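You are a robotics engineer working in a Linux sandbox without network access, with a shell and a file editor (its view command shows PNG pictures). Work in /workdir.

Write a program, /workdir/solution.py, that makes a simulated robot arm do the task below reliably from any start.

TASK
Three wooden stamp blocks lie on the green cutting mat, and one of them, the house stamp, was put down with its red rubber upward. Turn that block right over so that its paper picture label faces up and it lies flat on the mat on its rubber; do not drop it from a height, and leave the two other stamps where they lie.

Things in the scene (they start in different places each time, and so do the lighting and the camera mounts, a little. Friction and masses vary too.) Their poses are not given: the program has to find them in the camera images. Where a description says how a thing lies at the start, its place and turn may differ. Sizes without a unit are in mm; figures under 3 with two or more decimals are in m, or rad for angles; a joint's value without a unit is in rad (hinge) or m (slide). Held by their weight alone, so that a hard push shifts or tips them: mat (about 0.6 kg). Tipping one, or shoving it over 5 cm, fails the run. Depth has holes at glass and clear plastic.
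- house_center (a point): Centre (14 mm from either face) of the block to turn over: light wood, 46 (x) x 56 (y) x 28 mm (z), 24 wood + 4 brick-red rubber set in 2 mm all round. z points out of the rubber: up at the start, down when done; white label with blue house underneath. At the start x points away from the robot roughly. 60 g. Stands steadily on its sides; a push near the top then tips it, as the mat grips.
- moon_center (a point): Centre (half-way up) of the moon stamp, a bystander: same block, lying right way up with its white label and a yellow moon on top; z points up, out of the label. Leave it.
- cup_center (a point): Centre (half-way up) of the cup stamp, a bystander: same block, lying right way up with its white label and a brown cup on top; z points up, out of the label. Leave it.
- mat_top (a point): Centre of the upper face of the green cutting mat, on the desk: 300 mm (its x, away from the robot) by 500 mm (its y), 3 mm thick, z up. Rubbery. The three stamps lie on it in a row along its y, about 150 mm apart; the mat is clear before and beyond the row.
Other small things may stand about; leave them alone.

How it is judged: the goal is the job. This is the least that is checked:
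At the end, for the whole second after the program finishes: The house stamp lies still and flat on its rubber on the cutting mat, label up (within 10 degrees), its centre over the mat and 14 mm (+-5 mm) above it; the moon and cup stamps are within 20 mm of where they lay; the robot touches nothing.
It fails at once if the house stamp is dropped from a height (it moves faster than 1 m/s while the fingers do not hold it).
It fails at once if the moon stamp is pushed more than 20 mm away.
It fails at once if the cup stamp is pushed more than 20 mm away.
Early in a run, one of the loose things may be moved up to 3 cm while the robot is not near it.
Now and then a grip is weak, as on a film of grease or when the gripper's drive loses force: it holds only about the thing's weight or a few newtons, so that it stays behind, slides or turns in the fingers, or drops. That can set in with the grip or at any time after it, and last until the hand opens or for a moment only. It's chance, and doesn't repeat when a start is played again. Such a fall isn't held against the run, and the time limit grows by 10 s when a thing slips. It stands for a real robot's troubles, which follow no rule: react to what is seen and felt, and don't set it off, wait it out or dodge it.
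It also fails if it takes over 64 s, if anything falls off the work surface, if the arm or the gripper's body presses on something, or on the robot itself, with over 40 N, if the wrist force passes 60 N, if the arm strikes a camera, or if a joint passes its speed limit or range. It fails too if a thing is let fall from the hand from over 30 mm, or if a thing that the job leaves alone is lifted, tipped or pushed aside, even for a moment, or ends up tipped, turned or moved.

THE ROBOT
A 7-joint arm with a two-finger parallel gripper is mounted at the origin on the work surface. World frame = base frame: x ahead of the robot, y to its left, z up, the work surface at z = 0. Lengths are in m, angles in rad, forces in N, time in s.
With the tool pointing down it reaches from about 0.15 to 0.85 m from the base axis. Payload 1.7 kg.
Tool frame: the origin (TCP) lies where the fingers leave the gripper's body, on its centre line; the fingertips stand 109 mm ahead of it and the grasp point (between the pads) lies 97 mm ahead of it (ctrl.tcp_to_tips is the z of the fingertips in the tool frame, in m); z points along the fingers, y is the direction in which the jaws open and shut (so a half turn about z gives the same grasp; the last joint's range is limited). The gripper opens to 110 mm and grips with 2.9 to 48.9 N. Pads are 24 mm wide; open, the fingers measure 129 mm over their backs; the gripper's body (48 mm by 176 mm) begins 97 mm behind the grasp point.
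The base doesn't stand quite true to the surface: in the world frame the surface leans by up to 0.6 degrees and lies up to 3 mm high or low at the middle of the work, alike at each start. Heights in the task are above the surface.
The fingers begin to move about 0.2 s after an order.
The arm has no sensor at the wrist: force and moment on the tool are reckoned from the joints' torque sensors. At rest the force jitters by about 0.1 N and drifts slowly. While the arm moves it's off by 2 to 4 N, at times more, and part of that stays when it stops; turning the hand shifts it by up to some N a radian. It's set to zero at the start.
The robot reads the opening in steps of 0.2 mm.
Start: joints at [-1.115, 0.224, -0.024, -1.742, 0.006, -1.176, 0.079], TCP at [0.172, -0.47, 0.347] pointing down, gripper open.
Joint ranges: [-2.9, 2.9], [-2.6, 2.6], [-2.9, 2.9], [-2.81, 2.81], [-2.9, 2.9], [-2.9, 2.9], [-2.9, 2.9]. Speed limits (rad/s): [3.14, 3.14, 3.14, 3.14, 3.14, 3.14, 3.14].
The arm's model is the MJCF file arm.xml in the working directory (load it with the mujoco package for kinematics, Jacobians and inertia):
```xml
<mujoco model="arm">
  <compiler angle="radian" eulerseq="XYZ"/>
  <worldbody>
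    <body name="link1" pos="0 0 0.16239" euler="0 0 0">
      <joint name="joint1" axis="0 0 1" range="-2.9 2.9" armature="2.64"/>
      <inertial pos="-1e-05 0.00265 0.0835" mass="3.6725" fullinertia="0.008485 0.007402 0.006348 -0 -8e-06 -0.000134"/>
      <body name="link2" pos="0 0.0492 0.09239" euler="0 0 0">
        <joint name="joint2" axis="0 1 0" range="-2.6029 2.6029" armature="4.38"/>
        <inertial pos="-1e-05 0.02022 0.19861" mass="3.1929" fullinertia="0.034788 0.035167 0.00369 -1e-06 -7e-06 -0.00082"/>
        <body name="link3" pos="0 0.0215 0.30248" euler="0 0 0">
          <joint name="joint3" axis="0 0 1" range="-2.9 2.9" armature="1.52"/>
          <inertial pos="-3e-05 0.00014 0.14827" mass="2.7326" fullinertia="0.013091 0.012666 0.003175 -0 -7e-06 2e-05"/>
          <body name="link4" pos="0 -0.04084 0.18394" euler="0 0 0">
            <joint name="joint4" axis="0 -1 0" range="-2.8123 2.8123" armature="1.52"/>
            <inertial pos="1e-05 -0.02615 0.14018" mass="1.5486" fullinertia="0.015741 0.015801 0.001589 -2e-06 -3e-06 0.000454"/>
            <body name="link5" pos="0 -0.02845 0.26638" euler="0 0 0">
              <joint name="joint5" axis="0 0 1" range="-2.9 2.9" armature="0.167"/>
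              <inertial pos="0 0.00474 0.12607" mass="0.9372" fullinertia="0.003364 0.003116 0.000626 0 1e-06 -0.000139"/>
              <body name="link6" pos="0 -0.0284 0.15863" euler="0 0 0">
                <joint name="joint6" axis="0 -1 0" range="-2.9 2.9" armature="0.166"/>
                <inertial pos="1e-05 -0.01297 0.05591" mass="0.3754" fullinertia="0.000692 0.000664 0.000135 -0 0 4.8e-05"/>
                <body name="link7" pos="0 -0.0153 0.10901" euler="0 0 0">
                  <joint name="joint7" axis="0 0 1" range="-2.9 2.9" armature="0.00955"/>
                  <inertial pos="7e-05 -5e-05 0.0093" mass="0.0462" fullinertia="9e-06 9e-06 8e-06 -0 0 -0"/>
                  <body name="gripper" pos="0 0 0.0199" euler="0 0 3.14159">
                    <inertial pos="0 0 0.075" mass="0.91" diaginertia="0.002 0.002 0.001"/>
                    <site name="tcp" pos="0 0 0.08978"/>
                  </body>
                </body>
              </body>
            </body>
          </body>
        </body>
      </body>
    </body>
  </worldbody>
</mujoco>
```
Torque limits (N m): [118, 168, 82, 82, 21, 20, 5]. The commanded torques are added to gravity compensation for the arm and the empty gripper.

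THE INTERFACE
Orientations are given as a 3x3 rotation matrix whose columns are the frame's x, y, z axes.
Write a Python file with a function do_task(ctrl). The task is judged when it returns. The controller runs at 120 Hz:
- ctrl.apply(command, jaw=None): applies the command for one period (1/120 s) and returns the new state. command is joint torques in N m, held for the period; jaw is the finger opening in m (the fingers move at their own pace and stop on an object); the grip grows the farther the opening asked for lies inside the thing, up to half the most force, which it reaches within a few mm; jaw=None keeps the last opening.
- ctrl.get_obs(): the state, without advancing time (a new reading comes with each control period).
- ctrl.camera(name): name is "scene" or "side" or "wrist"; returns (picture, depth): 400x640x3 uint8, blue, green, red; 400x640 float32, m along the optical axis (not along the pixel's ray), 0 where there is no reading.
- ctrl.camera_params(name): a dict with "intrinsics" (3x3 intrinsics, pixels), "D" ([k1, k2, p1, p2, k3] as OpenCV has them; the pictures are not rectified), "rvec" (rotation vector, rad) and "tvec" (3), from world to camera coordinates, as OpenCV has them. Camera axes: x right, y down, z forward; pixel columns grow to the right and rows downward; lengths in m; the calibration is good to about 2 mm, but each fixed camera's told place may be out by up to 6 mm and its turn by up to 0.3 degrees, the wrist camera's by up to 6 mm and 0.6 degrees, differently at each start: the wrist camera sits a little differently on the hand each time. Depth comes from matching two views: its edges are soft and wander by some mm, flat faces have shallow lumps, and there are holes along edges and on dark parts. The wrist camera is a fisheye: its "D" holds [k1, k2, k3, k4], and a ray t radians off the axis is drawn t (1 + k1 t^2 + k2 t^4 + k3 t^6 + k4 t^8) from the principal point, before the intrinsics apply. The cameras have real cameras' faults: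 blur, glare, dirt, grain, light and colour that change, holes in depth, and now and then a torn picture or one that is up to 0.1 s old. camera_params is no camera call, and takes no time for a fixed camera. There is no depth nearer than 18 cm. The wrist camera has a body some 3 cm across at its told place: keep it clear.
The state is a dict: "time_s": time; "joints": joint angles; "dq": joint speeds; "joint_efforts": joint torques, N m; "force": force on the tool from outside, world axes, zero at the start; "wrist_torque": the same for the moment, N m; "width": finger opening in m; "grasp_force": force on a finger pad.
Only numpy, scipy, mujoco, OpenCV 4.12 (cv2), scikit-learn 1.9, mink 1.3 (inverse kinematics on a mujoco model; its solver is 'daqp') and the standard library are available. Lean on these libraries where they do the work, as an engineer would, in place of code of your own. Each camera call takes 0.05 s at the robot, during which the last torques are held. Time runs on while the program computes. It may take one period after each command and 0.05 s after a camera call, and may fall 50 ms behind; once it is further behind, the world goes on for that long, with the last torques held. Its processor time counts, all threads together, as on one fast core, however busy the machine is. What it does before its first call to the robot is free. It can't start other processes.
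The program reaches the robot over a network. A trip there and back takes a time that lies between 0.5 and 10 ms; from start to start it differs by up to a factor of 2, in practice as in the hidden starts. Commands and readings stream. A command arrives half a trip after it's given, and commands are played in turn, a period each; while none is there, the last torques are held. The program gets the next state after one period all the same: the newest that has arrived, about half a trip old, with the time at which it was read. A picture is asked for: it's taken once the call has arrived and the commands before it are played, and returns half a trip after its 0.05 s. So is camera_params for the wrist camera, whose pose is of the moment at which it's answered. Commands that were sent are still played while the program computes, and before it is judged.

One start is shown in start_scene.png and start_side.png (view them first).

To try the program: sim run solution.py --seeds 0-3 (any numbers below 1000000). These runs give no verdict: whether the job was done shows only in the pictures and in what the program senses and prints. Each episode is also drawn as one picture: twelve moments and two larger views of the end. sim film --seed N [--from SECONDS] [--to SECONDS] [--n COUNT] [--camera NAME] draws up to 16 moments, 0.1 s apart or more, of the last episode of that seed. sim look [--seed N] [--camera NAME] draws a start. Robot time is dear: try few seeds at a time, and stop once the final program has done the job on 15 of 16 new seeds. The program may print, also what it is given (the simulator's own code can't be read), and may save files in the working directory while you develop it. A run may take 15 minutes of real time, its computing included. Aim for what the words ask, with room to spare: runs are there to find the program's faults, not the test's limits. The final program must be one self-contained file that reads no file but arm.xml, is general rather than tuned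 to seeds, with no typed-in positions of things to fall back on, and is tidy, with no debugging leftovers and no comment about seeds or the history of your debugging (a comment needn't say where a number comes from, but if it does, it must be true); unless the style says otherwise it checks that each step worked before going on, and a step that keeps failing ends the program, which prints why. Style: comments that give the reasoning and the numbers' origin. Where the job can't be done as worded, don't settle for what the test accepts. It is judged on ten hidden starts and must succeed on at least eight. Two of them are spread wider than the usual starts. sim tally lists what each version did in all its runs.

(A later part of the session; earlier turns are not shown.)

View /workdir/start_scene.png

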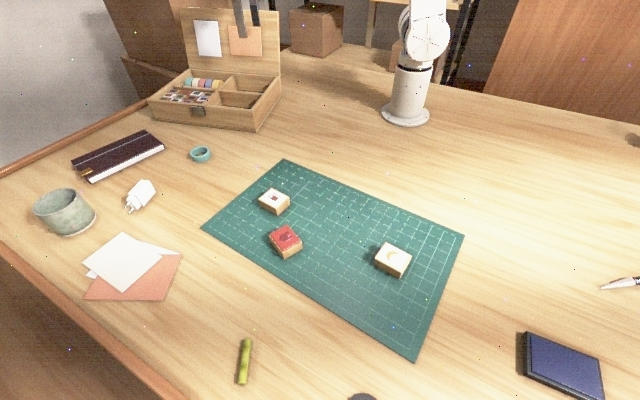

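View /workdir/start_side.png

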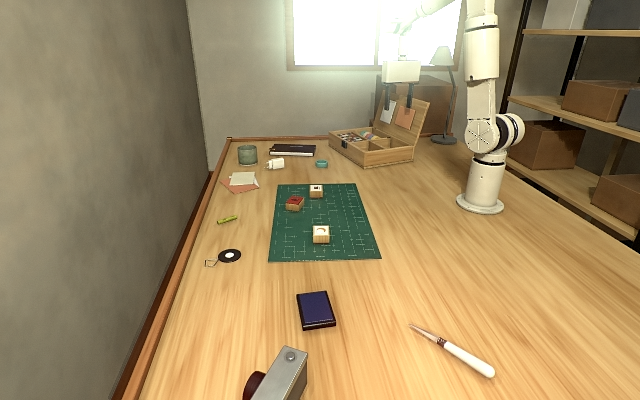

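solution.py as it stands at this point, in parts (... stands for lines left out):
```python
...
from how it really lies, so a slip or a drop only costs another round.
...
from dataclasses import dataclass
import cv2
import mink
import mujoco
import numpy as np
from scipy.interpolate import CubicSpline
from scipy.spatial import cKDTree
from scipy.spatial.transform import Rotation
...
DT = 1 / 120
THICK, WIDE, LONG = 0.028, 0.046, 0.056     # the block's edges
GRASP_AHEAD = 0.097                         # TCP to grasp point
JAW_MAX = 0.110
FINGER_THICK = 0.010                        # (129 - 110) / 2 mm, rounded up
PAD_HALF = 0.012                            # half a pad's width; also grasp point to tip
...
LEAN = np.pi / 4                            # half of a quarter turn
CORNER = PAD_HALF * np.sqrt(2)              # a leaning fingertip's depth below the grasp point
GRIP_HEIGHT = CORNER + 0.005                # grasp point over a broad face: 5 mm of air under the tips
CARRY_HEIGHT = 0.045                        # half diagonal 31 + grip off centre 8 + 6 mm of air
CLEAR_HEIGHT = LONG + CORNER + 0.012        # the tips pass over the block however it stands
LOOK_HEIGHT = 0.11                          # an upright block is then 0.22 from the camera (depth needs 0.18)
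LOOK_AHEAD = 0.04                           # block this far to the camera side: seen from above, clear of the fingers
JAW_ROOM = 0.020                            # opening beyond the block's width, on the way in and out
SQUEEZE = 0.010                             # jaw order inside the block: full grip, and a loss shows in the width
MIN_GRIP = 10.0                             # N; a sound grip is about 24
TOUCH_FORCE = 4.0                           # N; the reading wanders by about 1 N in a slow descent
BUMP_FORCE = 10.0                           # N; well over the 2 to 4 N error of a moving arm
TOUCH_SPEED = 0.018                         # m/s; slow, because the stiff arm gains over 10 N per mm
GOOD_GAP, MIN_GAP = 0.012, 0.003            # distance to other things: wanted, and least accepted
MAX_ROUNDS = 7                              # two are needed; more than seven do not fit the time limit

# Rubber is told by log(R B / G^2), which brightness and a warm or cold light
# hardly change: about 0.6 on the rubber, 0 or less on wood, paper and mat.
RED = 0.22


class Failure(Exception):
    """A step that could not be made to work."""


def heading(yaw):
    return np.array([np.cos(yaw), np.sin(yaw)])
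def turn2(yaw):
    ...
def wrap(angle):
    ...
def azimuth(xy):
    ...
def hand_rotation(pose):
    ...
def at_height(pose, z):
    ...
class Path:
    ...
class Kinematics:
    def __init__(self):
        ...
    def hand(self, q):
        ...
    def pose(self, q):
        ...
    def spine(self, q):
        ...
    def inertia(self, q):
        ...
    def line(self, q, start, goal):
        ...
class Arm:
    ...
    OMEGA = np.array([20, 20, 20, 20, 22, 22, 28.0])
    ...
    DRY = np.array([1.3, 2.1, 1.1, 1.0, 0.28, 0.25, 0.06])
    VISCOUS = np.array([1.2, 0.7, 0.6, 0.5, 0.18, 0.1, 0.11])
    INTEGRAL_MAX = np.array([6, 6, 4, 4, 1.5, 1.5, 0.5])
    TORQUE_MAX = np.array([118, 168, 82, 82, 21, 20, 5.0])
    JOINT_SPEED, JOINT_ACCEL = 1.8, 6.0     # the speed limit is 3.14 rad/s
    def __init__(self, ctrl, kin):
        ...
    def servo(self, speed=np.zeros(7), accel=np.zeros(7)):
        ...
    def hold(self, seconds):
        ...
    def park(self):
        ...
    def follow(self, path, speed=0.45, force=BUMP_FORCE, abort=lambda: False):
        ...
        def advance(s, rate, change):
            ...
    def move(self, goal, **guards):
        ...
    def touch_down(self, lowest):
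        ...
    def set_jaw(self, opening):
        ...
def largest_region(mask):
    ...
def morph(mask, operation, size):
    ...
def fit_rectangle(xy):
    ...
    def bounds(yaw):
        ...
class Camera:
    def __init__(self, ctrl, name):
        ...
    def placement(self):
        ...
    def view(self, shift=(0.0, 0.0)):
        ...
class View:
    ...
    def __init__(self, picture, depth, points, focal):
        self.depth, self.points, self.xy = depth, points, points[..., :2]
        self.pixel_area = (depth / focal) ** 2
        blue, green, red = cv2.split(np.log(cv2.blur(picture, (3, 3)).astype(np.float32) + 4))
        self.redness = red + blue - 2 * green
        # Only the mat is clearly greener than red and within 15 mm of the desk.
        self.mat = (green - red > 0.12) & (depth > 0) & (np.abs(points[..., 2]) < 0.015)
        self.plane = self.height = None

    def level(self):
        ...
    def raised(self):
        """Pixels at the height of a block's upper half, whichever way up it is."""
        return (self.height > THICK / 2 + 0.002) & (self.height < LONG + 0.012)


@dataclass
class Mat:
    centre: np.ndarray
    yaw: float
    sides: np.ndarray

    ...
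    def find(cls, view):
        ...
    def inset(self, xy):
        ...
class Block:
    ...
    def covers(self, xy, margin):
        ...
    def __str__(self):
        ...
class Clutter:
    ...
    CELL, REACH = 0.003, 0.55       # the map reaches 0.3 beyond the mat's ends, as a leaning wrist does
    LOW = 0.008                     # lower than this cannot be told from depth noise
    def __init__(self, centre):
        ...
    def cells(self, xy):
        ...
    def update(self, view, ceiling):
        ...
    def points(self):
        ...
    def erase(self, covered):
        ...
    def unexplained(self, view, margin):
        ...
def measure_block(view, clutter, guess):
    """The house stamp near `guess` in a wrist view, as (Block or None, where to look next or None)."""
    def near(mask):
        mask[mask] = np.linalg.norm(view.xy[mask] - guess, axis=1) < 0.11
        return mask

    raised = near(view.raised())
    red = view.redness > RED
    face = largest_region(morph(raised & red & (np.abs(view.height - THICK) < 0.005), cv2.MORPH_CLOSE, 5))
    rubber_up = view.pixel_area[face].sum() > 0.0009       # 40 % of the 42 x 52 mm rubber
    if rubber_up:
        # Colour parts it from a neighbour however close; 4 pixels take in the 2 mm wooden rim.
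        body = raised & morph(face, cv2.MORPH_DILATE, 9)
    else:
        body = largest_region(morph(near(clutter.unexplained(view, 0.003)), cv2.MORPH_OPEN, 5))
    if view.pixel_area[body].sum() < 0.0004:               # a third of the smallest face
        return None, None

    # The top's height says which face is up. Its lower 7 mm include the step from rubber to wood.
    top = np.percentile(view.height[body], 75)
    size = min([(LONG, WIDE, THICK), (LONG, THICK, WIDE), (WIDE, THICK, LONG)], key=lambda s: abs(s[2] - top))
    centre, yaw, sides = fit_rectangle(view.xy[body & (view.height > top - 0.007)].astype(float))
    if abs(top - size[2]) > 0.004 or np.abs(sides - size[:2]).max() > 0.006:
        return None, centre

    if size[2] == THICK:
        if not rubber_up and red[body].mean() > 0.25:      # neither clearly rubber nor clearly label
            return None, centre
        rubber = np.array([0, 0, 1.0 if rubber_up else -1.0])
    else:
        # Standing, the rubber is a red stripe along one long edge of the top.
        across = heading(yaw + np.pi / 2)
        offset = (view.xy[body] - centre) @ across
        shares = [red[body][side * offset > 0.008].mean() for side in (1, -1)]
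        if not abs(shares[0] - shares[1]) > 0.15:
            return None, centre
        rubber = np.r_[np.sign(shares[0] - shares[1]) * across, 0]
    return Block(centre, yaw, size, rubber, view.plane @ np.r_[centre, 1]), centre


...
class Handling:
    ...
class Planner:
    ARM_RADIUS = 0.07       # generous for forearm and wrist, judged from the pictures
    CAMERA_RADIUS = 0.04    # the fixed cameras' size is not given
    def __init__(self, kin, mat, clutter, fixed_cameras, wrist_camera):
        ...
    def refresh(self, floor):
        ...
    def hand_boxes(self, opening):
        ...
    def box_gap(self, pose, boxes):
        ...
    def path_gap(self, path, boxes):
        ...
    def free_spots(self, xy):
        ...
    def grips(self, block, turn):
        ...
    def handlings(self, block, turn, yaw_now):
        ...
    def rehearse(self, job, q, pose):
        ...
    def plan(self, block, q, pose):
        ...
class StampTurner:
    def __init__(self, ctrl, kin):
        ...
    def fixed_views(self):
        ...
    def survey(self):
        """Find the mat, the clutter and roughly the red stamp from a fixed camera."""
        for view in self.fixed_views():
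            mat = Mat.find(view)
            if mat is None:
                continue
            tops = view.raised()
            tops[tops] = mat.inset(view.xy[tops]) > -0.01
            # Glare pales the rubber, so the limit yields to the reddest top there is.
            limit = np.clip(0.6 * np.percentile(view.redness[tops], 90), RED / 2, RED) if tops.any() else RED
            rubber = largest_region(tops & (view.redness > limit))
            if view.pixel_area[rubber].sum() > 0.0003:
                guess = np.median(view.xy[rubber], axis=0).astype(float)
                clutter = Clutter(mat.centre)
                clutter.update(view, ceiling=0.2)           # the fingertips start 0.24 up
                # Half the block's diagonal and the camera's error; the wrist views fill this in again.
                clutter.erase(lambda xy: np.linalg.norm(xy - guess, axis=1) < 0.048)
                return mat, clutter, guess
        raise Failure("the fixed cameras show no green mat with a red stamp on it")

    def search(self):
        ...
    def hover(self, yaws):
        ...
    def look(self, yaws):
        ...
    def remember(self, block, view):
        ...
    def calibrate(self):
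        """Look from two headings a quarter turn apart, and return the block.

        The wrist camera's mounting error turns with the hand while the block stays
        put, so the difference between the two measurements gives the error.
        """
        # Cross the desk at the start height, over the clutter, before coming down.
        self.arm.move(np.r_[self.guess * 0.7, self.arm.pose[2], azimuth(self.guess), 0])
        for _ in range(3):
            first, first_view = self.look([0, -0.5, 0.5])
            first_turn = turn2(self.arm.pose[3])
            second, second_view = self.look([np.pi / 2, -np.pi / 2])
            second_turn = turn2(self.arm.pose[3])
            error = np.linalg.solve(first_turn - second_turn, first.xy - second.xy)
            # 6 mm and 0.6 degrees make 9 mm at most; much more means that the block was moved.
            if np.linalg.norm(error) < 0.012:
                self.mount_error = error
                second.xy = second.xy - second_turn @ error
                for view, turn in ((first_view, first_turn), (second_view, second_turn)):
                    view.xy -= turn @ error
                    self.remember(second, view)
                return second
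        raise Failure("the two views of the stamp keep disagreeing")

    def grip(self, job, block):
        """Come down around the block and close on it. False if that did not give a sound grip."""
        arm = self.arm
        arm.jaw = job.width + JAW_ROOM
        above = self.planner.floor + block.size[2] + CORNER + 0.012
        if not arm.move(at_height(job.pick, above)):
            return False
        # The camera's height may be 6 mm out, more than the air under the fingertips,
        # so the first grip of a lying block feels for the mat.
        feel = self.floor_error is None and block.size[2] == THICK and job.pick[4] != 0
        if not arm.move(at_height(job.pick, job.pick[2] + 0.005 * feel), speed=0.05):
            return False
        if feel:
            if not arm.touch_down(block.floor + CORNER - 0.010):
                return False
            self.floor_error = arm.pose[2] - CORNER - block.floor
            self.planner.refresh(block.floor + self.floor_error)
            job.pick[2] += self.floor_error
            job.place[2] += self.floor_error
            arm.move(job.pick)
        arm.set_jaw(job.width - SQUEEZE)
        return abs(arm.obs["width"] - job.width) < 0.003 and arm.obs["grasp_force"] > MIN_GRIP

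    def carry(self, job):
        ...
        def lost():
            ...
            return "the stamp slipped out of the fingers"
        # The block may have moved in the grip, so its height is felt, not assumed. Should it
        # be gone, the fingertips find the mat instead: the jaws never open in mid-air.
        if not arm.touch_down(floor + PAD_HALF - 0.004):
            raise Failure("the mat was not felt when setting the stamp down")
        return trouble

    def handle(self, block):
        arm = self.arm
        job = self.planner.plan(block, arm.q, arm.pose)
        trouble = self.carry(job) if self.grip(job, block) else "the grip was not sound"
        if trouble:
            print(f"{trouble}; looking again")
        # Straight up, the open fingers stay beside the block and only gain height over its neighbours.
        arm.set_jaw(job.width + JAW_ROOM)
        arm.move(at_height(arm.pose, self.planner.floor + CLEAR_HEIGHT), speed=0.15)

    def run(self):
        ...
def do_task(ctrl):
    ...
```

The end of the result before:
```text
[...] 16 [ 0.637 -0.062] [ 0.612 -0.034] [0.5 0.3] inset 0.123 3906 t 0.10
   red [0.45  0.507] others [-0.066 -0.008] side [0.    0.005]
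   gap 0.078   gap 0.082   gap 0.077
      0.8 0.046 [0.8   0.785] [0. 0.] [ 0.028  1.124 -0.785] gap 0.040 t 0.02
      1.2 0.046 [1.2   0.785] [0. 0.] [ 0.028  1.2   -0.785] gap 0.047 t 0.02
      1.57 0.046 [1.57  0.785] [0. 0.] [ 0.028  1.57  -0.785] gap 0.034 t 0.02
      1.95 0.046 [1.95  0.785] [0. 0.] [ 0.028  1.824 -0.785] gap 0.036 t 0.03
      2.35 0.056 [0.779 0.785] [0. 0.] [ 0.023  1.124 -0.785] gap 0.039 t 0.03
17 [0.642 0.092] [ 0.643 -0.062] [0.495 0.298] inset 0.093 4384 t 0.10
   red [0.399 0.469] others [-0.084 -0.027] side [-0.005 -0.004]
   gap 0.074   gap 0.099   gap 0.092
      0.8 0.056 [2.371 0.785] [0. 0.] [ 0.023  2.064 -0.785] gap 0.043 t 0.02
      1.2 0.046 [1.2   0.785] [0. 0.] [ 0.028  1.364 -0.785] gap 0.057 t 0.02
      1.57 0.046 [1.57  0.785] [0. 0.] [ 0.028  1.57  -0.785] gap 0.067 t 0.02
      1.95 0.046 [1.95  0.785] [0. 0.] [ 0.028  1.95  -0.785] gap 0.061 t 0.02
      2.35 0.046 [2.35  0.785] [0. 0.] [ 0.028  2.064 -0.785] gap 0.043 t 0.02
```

```bash
cd /workdir && mkdir -p dev/log && cat > dev/wrap.py <<'EOF'

import pickle,time as _t
_do=do_task
class _Proxy:
    def __init__(s,c): s.c=c;s.log=[];s.shots=[];s.ev=[]
    def apply(s,t,j=None):
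        o=s.c.apply(t,j);s.log.append((o,j));return o
    def get_obs(s): return s.c.get_obs()
    def camera(s,n):
        r=s.c.camera(n);s.shots.append([n,r,None,s.log[-1][0]['time_s']]);return r
    def camera_params(s,n):
        p=s.c.camera_params(n)
        if s.shots and s.shots[-1][0]==n and s.shots[-1][2] is None:s.shots[-1][2]=p
        return p
def do_task(ctrl):
    p=_Proxy(ctrl);np.set_printoptions(precision=4,suppress=True,linewidth=200)
    f=Arm.follow;h=StampTurner.carry;mb=measure_block
    def follow(s,path,**k):
        t=s.obs['time_s'];n=len(p.log);r=f(s,path,**k);p.ev.append((t,s.obs['time_s'],n,len(p.log),path.poses[0],path.poses[-1],s.pose.copy(),r,k.get('force',10)))
        if not r: print('   stop t=%.1f z-floor=%.1f'%(s.obs['time_s'],1e3*(s.pose[2]-p.T.planner.floor)))
        return r
    def carry(s,job):
        print('   carry w=%.1f/%.0f F=%.1f pick'%(s.arm.obs['width']*1e3,job.width*1e3,s.arm.obs['grasp_force']),job.pick,'spot',job.spot,'zplace %.1f'%(1e3*(job.place[2]-s.planner.floor)),'mount',s.mount_error*1e3,'floor %.1f'%(1e3*(s.floor_error or 0)))
        return h(s,job)
    def m(v,c,g):
        r=mb(v,c,g)
        if r[0] is None:print('   no block',len(p.shots)-1,r[1])
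        return r
    run=StampTurner.run
    def run2(s): p.T=s;return run(s)
    Arm.follow=follow;StampTurner.carry=carry;StampTurner.run=run2;globals()['measure_block']=m
    try:_do(p)
    finally:
        name='dev/log/%d.pkl'%(_t.time_ns()//10**6);pickle.dump((p.log,p.shots,p.ev),open(name,'wb'));print(name)
EOF
cat solution.py dev/wrap.py > dev/t.py; sim run dev/t.py --seeds 0-1
```

```text
seed 0: ran (25.05 s, 0.29 s of it while the program computed)
  peaks (forces smoothed over 0.04 s; joint_speed as a share of its limit): {'wrist_N': 3.68, 'joint_speed': 0.58}
  printed:
    4.8 s: the house stamp is rubber up at (0.6817, -0.0000)
       stop t=7.5 z-floor=14.5
       carry w=45.9/46 F=24.4 pick [ 0.6817 -0.      0.0225  1.6063  0.7854] spot [0.6667 0.015 ] zplace 28.0 mount [-4.0561 -1.4616] floor -2.4
       stop t=11.6 z-floor=28.9
       no block 5 [0.6675 0.0161]
       no block 6 [0.6676 0.0161]
       no block 7 [0.6673 0.0158]
       no block 8 [0.6671 0.016 ]
       no block 10 [0.6676 0.0159]
    14.6 s: the house stamp is on a side, 56 mm tall at (0.6675, 0.0160)
       carry w=45.9/46 F=24.4 pick [0.6676 0.0081 0.0284 1.5868 0.7854] spot [0.6525 0.016 ] zplace 22.0 mount [-4.0561 -1.4616] floor -2.4
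       stop t=21.2 z-floor=22.7
    23.6 s: the house stamp is label up at (0.6525, 0.0172)
    done
    dev/log/1799223996705.pkl
seed 1: ran (25.18 s, 0.2 s of it while the program computed)
  peaks (forces smoothed over 0.04 s; joint_speed as a share of its limit): {'wrist_N': 3.53, 'joint_speed': 0.58}
  printed:
    4.6 s: the house stamp is rubber up at (0.6769, -0.0595)
       stop t=7.6 z-floor=14.2
       carry w=46.0/46 F=24.2 pick [ 0.6769 -0.0595  0.023   1.9967  0.7854] spot [ 0.6619 -0.0895] zplace 28.0 mount [-2.7375  3.6347] floor -2.8
       stop t=12.1 z-floor=29.8
    14.6 s: the house stamp is on a side, 56 mm tall at (0.6623, -0.0888)
       carry w=46.0/46 F=24.4 pick [ 0.6638 -0.0966  0.0293  1.7562  0.7854] spot [ 0.6623 -0.0888] zplace 22.0 mount [-2.7375  3.6347] floor -2.8
       stop t=21.2 z-floor=23.4
    23.7 s: the house stamp is label up at (0.6618, -0.0883)
    done
    dev/log/1799223994487.pkl
seed 0 drawn, picture: /workdir/pics/film_19_0.png
seed 1 drawn, picture: /workdir/pics/film_19_1.png
2 run
```

```bash
cd /workdir && cat > dev/shots.py <<'EOF'
import sys,pickle,numpy as np,cv2
sys.path.insert(0,'.')
from solution import *
def view(sh):
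    class C:
        def camera(s,n):return sh[1][0].copy(),sh[1][1].copy()
        def camera_params(s,n):return sh[2]
    return Camera(C(),sh[0]).view()
if __name__=='__main__':
    log,shots,ev=pickle.load(open(sys.argv[1],'rb'));rows=[]
    for i in map(int,sys.argv[2:]):
        v=view(shots[i]);im=shots[i][1][0]
        a=cv2.applyColorMap(np.clip((v.redness+.3)*255,0,255).astype(np.uint8),cv2.COLORMAP_TURBO)
        b=cv2.applyColorMap(np.clip(v.height/.06*255,0,255).astype(np.uint8),cv2.COLORMAP_TURBO)
        rows.append(np.hstack([cv2.resize(x[40:240,200:440],None,fx=2,fy=2,interpolation=0) for x in(im,a,b)]))
    cv2.imwrite('m.png',np.vstack(rows))
EOF
python dev/shots.py dev/log/1799223996705.pkl 3 5 9 13
```

View /workdir/m.png

View /workdir/pics/film_19_0.png

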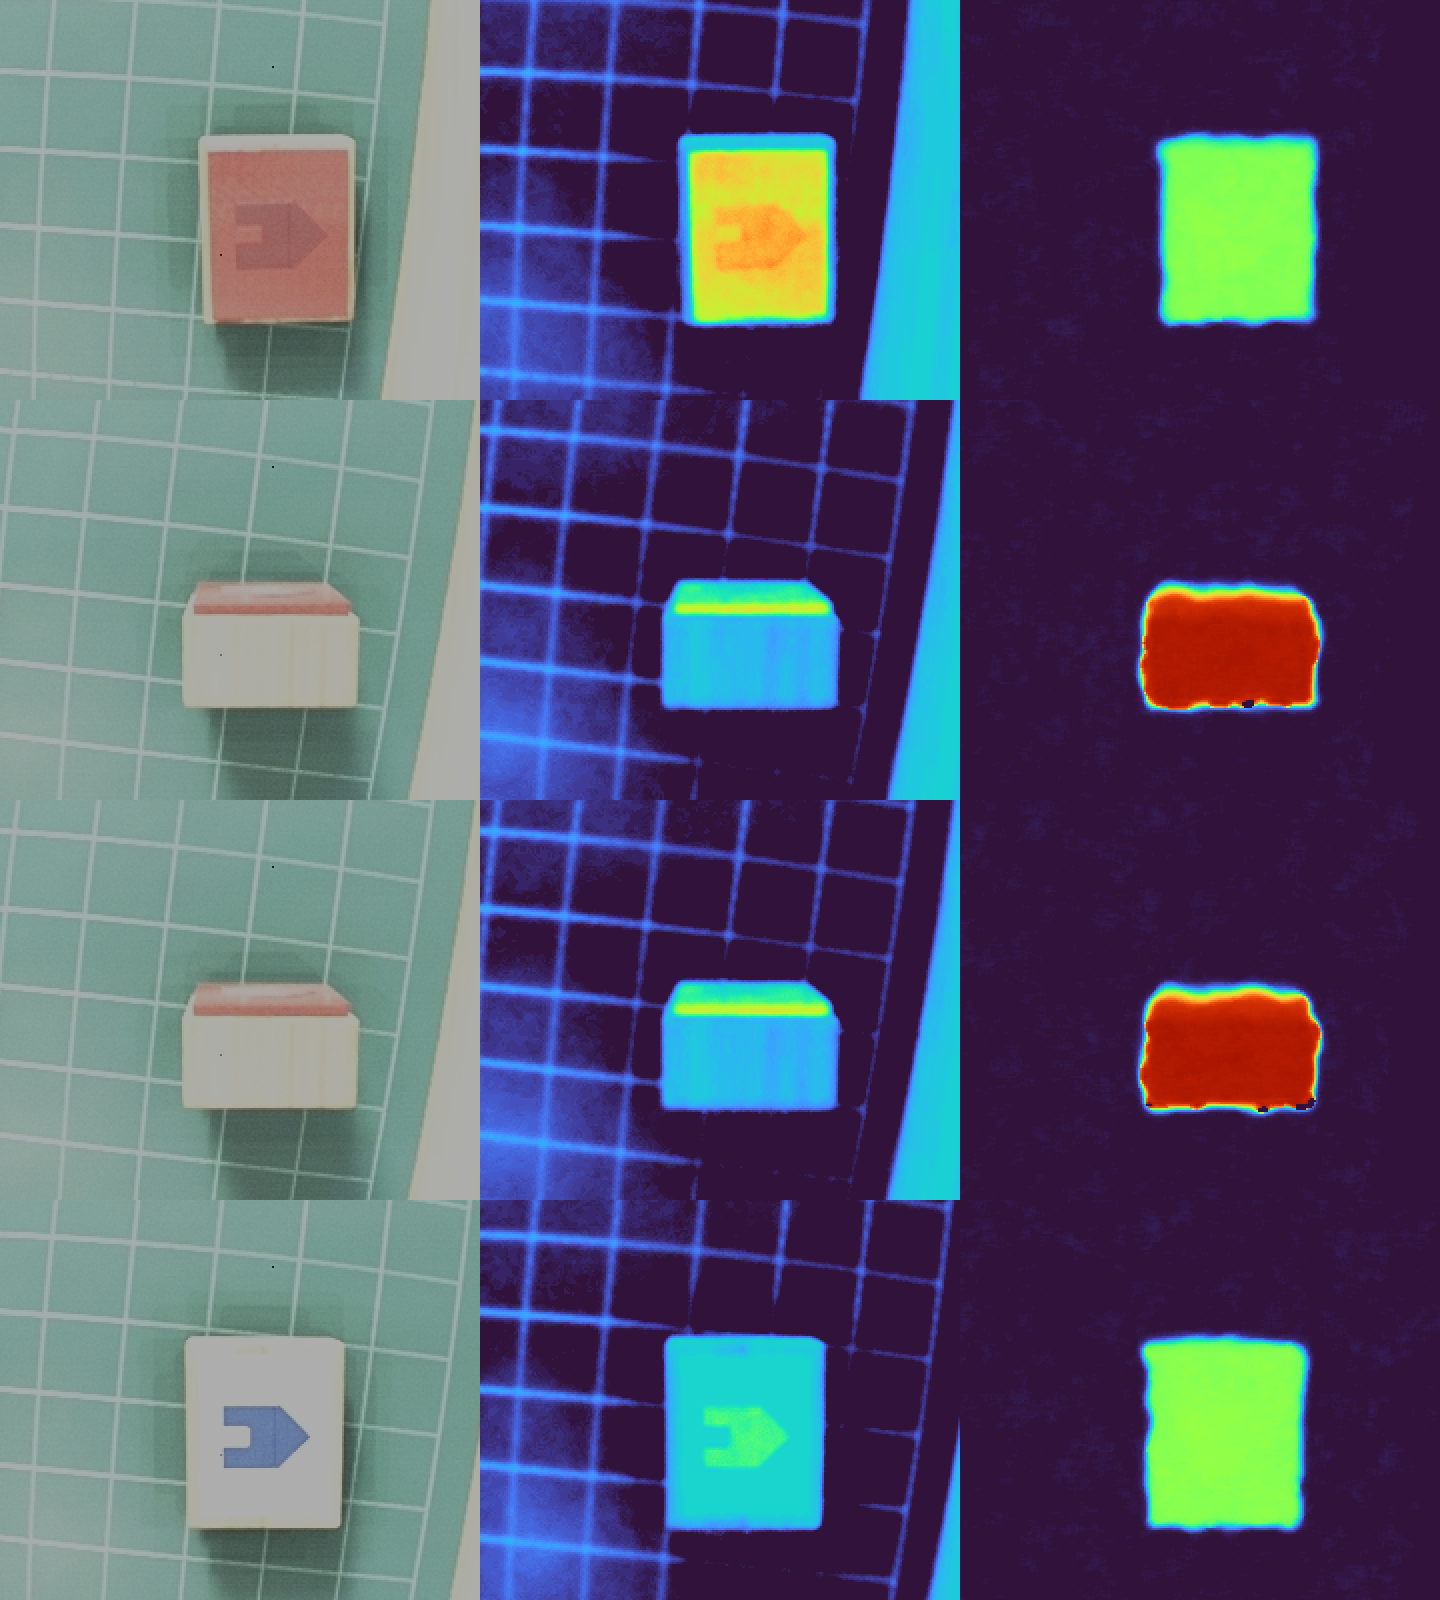

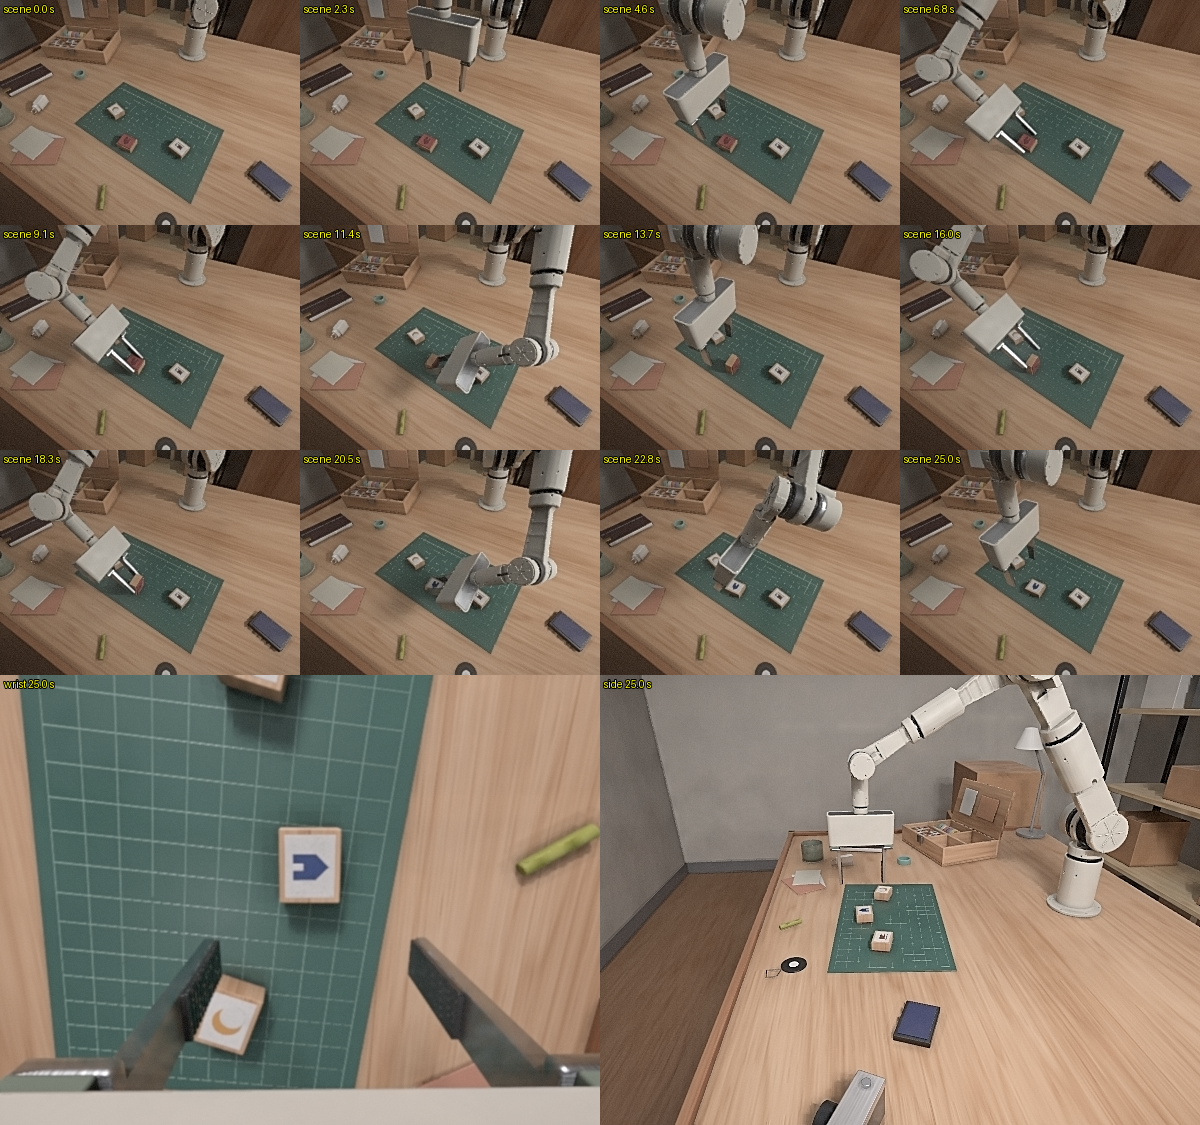

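```bash
cd /workdir && python - <<'EOF'
s=open('solution.py').read()
def rep(a,b):
    global s
    assert s.count(a)==1,a
    s=s.replace(a,b)
rep('''# Rubber is told by log(R B / G^2), which brightness and a warm or cold light
# hardly change: about 0.6 on the rubber, 0 or less on wood, paper and mat.
RED = 0.22

''','')
rep('''time limit


class Failure''','''time limit


class Failure''')
rep('''        self.redness = red + blue - 2 * green
''','''        # log(R B / G^2) hardly changes with a warm or cold light. Measured: 0.35 to 0.6 on
        # the rubber, under 0.1 on wood and paper. Capping it at log(R / G) keeps blue out.
        self.redness = red - green + np.minimum(blue - green, 0)
        self.blueness = blue - red
''')
rep('''(self.height < LONG + 0.012)

''','''(self.height < LONG + 0.012)

    def red(self, among):
        """The rubber among some pixels. Glare pales it, so the limit yields to the reddest of them."""
        if not among.any():
            return among
        return among & (self.redness > np.clip(0.55 * np.percentile(self.redness[among], 90), 0.11, 0.22))

''')
rep('''    red = view.redness > RED
    face = largest_region(morph(raised & red & (np.abs(view.height - THICK) < 0.005), cv2.MORPH_CLOSE, 5))
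''','''    face = largest_region(morph(view.red(raised & (np.abs(view.height - THICK) < 0.005)), cv2.MORPH_CLOSE, 5))
''')
rep('''    if size[2] == THICK:
        if not rubber_up and red[body].mean() > 0.25:      # neither clearly rubber nor clearly label
            return None, centre
        rubber = np.array([0, 0, 1.0 if rubber_up else -1.0])
''','''    if rubber_up:
        rubber = np.array([0, 0, 1.0])
    elif size[2] == THICK:
        # The blue house covers about a tenth of the face, and no other label has blue on it.
        if np.percentile(view.blueness[body], 96) - np.median(view.blueness[body]) < 0.15:
            return None, centre
        rubber = np.array([0, 0, -1.0])
''')
rep('''        shares = [red[body][side * offset > 0.008].mean() for side in (1, -1)]
        if not abs(shares[0] - shares[1]) > 0.15:
            return None, centre
        rubber = np.r_[np.sign(shares[0] - shares[1]) * across, 0]
''','''        ahead, behind = (np.percentile(view.redness[body][side * offset > 0.006], 90) for side in (1, -1))
        if abs(ahead - behind) < 0.1:
            return None, centre
        rubber = np.r_[np.sign(ahead - behind) * across, 0]
''')
rep('''            # Glare pales the rubber, so the limit yields to the reddest top there is.
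            limit = np.clip(0.6 * np.percentile(view.redness[tops], 90), RED / 2, RED) if tops.any() else RED
            rubber = largest_region(tops & (view.redness > limit))
''','''            rubber = largest_region(view.red(tops))
''')
rep('''        self.arm.move(np.r_[self.guess * 0.7, self.arm.pose[2], azimuth(self.guess), 0])
''','''        if not self.arm.move(np.r_[self.guess * 0.7, self.arm.pose[2], azimuth(self.guess), 0]):
            raise Failure("the hand met something on its way to the mat")
''')
rep('''            arm.move(job.pick)
''','''            if not arm.move(job.pick):
                return False
''')
rep('''        # Straight up, the open fingers stay beside the block and only gain height over its neighbours.
        arm.set_jaw(job.width + JAW_ROOM)
        arm.move(at_height(arm.pose, self.planner.floor + CLEAR_HEIGHT), speed=0.15)
''','''        self.let_go(job)
''')
rep('''    def handle(self, block):
''','''    def let_go(self, job):
        arm = self.arm
        for _ in range(3):
            arm.set_jaw(job.width + JAW_ROOM)
            if arm.obs["width"] > job.width + JAW_ROOM / 2:
                break
        else:
            raise Failure("the jaws do not open")
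        # Straight up, the open fingers stay beside the block and only gain height over its neighbours.
        clear = max(self.planner.floor + CLEAR_HEIGHT, arm.pose[2])
        if not arm.move(at_height(arm.pose, clear), speed=0.15):
            raise Failure("the hand met something as it withdrew")

    def handle(self, block):
''')
open('solution.py','w').write(s)
EOF
cat > dev/vis.py <<'EOF'
import sys,glob;sys.path.insert(0,'dev')
from shots import *
import solution
np.set_printoptions(precision=3,suppress=True,linewidth=200)
P=np.percentile
for f in sys.argv[1:]:
    log,shots,ev=pickle.load(open(f,'rb'));print(f);lt=-9
    for i,sh in enumerate(shots):
        if sh[0]!='wrist':continue
        skip=sh[3]-lt<.1;lt=sh[3]
        if skip:continue
        v=view(sh)
        if v is None: print(i,'noview');continue
        g=v.xy[147,320].astype(float);c=Clutter(g)
        m=v.raised()&(np.linalg.norm(v.xy-g,axis=2)>.05);c.grid[c.cells(v.xy[m])]=.028
        b,h=measure_block(v,c,g)
        if b:
            body=v.raised()&b.covers(v.xy,.003);top=P(v.height[body],75);sd=fit_rectangle(v.xy[body&(v.height>top-.007)].astype(float))[2]
            off=(v.xy[body]-b.xy)@b.rubber[:2]
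            print('  ',i,b,'dtop %.1f'%(1e3*(top-b.size[2])),'dsides',(1e3*(sd-b.size[:2])).round(1),'red50 %.2f'%np.median(v.redness[body]),'blue %.2f'%(P(v.blueness[body],96)-np.median(v.blueness[body])),
             'stripe %.2f'%(P(v.redness[body][off>.006],90)-P(v.redness[body][off<-.006],90)) if b.rubber[2]==0 else '','mat %.2f'%v.mat.mean())
        else: print('  ',i,None,h)
EOF
python dev/vis.py dev/log/*; cat solution.py dev/wrap.py > dev/t.py; sim run dev/t.py --seeds 2-7
```

```text
dev/log/1799223994487.pkl
   1 rubber up at (0.6745, -0.0556) dtop -0.0 dsides [-3.3 -2.9] red50 0.53 blue 0.31  mat 0.59
   3 rubber up at (0.6731, -0.0619) dtop -0.0 dsides [-3.3 -3.7] red50 0.59 blue 0.34  mat 0.44
   5 on a side, 56 mm tall at (0.6593, -0.0921) dtop -0.3 dsides [-1.8 -1.2] red50 -0.11 blue 0.19 stripe 0.65 mat 0.43
   7 label up at (0.6588, -0.0919) dtop 0.3 dsides [-1.2 -2.1] red50 -0.05 blue 0.36  mat 0.42
dev/log/1799223996705.pkl
   1 rubber up at (0.6776, -0.0015) dtop 0.1 dsides [-2.5 -2.5] red50 0.30 blue 0.32  mat 0.45
   3 rubber up at (0.6833, -0.0040) dtop 0.1 dsides [-2.2 -2.4] red50 0.30 blue 0.40  mat 0.48
   5 on a side, 56 mm tall at (0.6691, 0.0121) dtop 0.1 dsides [-2.1 -0.2] red50 -0.05 blue 0.04 stripe 0.28 mat 0.49
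   9 on a side, 56 mm tall at (0.6691, 0.0121) dtop 0.1 dsides [-1.8 -0.1] red50 -0.05 blue 0.04 stripe 0.27 mat 0.49
   12 label up at (0.6541, 0.0131) dtop 0.4 dsides [-1.5 -1.4] red50 -0.01 blue 0.46  mat 0.49
seed 2: ran (24.57 s, 0.21 s of it while the program computed)
  peaks (forces smoothed over 0.04 s; joint_speed as a share of its limit): {'wrist_N': 4.72, 'joint_speed': 0.58}
  printed:
    4.8 s: the house stamp is rubber up at (0.6870, 0.0589)
       stop t=7.4 z-floor=16.2
       carry w=46.0/46 F=24.3 pick [0.687  0.0589 0.022  1.5916 0.7854] spot [0.672  0.0589] zplace 28.0 mount [-4.6943 -2.4159] floor -0.8
       stop t=11.8 z-floor=22.7
    14.2 s: the house stamp is on a side, 56 mm tall at (0.6718, 0.0594)
       carry w=45.9/46 F=24.4 pick [0.6719 0.0514 0.028  1.5845 0.7854] spot [0.6718 0.0594] zplace 22.0 mount [-4.6943 -2.4159] floor -0.8
       stop t=20.7 z-floor=22.9
    23.1 s: the house stamp is label up at (0.6719, 0.0599)
    done
    dev/log/1799224068376.pkl
seed 3: ran (24.94 s, 0.31 s of it while the program computed)
  peaks (forces smoothed over 0.04 s; joint_speed as a share of its limit): {'wrist_N': 3.9, 'joint_speed': 0.58}
  printed:
    4.8 s: the house stamp is rubber up at (0.6044, 0.0327)
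       stop t=7.7 z-floor=13.4
       carry w=45.9/46 F=24.4 pick [0.6044 0.0327 0.0224 1.5739 0.7854] spot [0.6044 0.0627] zplace 28.0 mount [-0.4515 -0.5023] floor -3.5
       stop t=11.9 z-floor=28.8
    14.3 s: the house stamp is on a side, 56 mm tall at (0.6047, 0.0631)
       carry w=45.9/46 F=24.4 pick [0.6047 0.0552 0.0281 1.5673 0.7854] spot [0.6047 0.0631] zplace 22.0 mount [-0.4515 -0.5023] floor -3.5
       stop t=21.0 z-floor=23.0
    23.5 s: the house stamp is label up at (0.6047, 0.0642)
    done
    dev/log/1799224062431.pkl
seed 4: ran (24.07 s, 0.36 s of it while the program computed)
  peaks (forces smoothed over 0.04 s; joint_speed as a share of its limit): {'wrist_N': 3.35, 'joint_speed': 0.58}
  printed:
    4.4 s: the house stamp is rubber up at (0.5545, -0.2229)
       stop t=6.8 z-floor=21.1
       carry w=45.9/46 F=24.4 pick [ 0.5545 -0.2229  0.0247  1.1294  0.7854] spot [ 0.5545 -0.2229] zplace 28.0 mount [ 0.2622 -0.6395] floor 4.1
       stop t=11.0 z-floor=29.1
    13.4 s: the house stamp is on a side, 56 mm tall at (0.5547, -0.2226)
       carry w=45.9/46 F=24.4 pick [ 0.5513 -0.2298  0.0307  1.132   0.7854] spot [ 0.5547 -0.2226] zplace 22.0 mount [ 0.2622 -0.6395] floor 4.1
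       stop t=20.1 z-floor=23.0
    22.6 s: the house stamp is label up at (0.5554, -0.2222)
    done
    dev/log/1799224062013.pkl
seed 5: ran (24.77 s, 0.12 s of it while the program computed)
  peaks (forces smoothed over 0.04 s; joint_speed as a share of its limit): {'wrist_N': 3.59, 'joint_speed': 0.58}
  printed:
    4.6 s: the house stamp is rubber up at (0.5556, -0.0088)
       stop t=7.2 z-floor=17.9
       carry w=45.9/46 F=24.4 pick [ 0.5556 -0.0088  0.0229  1.444   0.7854] spot [ 0.5556 -0.0388] zplace 28.0 mount [ 3.9742 -2.8272] floor 0.9
       stop t=11.5 z-floor=29.2
    14.0 s: the house stamp is on a side, 56 mm tall at (0.5558, -0.0385)
       carry w=45.9/46 F=24.4 pick [ 0.5548 -0.0464  0.0291  1.4352  0.7854] spot [ 0.6308 -0.0535] zplace 22.0 mount [ 3.9742 -2.8272] floor 0.9
       stop t=20.9 z-floor=23.0
    23.3 s: the house stamp is label up at (0.6308, -0.0527)
    done
    dev/log/1799224062502.pkl
seed 6: ran (26.52 s, 0.15 s of it while the program computed)
  peaks (forces smoothed over 0.04 s; joint_speed as a share of its limit): {'wrist_N': 4.09, 'joint_speed': 0.58}
  printed:
    4.7 s: the house stamp is rubber up at (0.5480, 0.0453)
       stop t=7.9 z-floor=10.5
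       carry w=46.2/46 F=24.1 pick [0.548  0.0453 0.0225 1.9731 0.7854] spot [0.548  0.0453] zplace 28.0 mount [-0.4507 -2.0877] floor -6.5
       stop t=12.2 z-floor=32.3
    14.9 s: the house stamp is on a side, 56 mm tall at (0.5493, 0.0450)
       carry w=46.0/46 F=24.4 pick [0.5522 0.0376 0.0286 1.9502 0.7854] spot [0.5343 0.045 ] zplace 22.0 mount [-0.4507 -2.0877] floor -6.5
       stop t=22.3 z-floor=16.9
    25.0 s: the house stamp is label up at (0.5351, 0.0454)
    done
    dev/log/1799224101655.pkl
seed 7: ran (24.53 s, 0.07 s of it while the program computed)
  peaks (forces smoothed over 0.04 s; joint_speed as a share of its limit): {'wrist_N': 3.58, 'joint_speed': 0.58}
  printed:
    4.9 s: the house stamp is rubber up at (0.6196, 0.1841)
       stop t=7.8 z-floor=13.1
       carry w=45.9/46 F=24.4 pick [0.6196 0.1841 0.0211 1.905  0.7854] spot [0.6196 0.1841] zplace 28.0 mount [-1.0395  0.5544] floor -3.8
       stop t=11.8 z-floor=28.3
    14.2 s: the house stamp is on a side, 56 mm tall at (0.6191, 0.1844)
       carry w=45.9/46 F=24.4 pick [0.6218 0.1769 0.0271 1.9131 0.7854] spot [0.6191 0.1844] zplace 22.0 mount [-1.0395  0.5544] floor -3.8
       stop t=20.7 z-floor=23.2
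    23.1 s: the house stamp is label up at (0.6191, 0.1849)
    done
    dev/log/1799224086845.pkl
seed 2 drawn, picture: /workdir/pics/film_25_2.png
seed 3 drawn, picture: /workdir/pics/film_25_3.png
seed 4 drawn, picture: /workdir/pics/film_25_4.png
seed 5 drawn, picture: /workdir/pics/film_25_5.png
seed 6 drawn, picture: /workdir/pics/film_25_6.png
seed 7 drawn, picture: /workdir/pics/film_25_7.png
6 run
```

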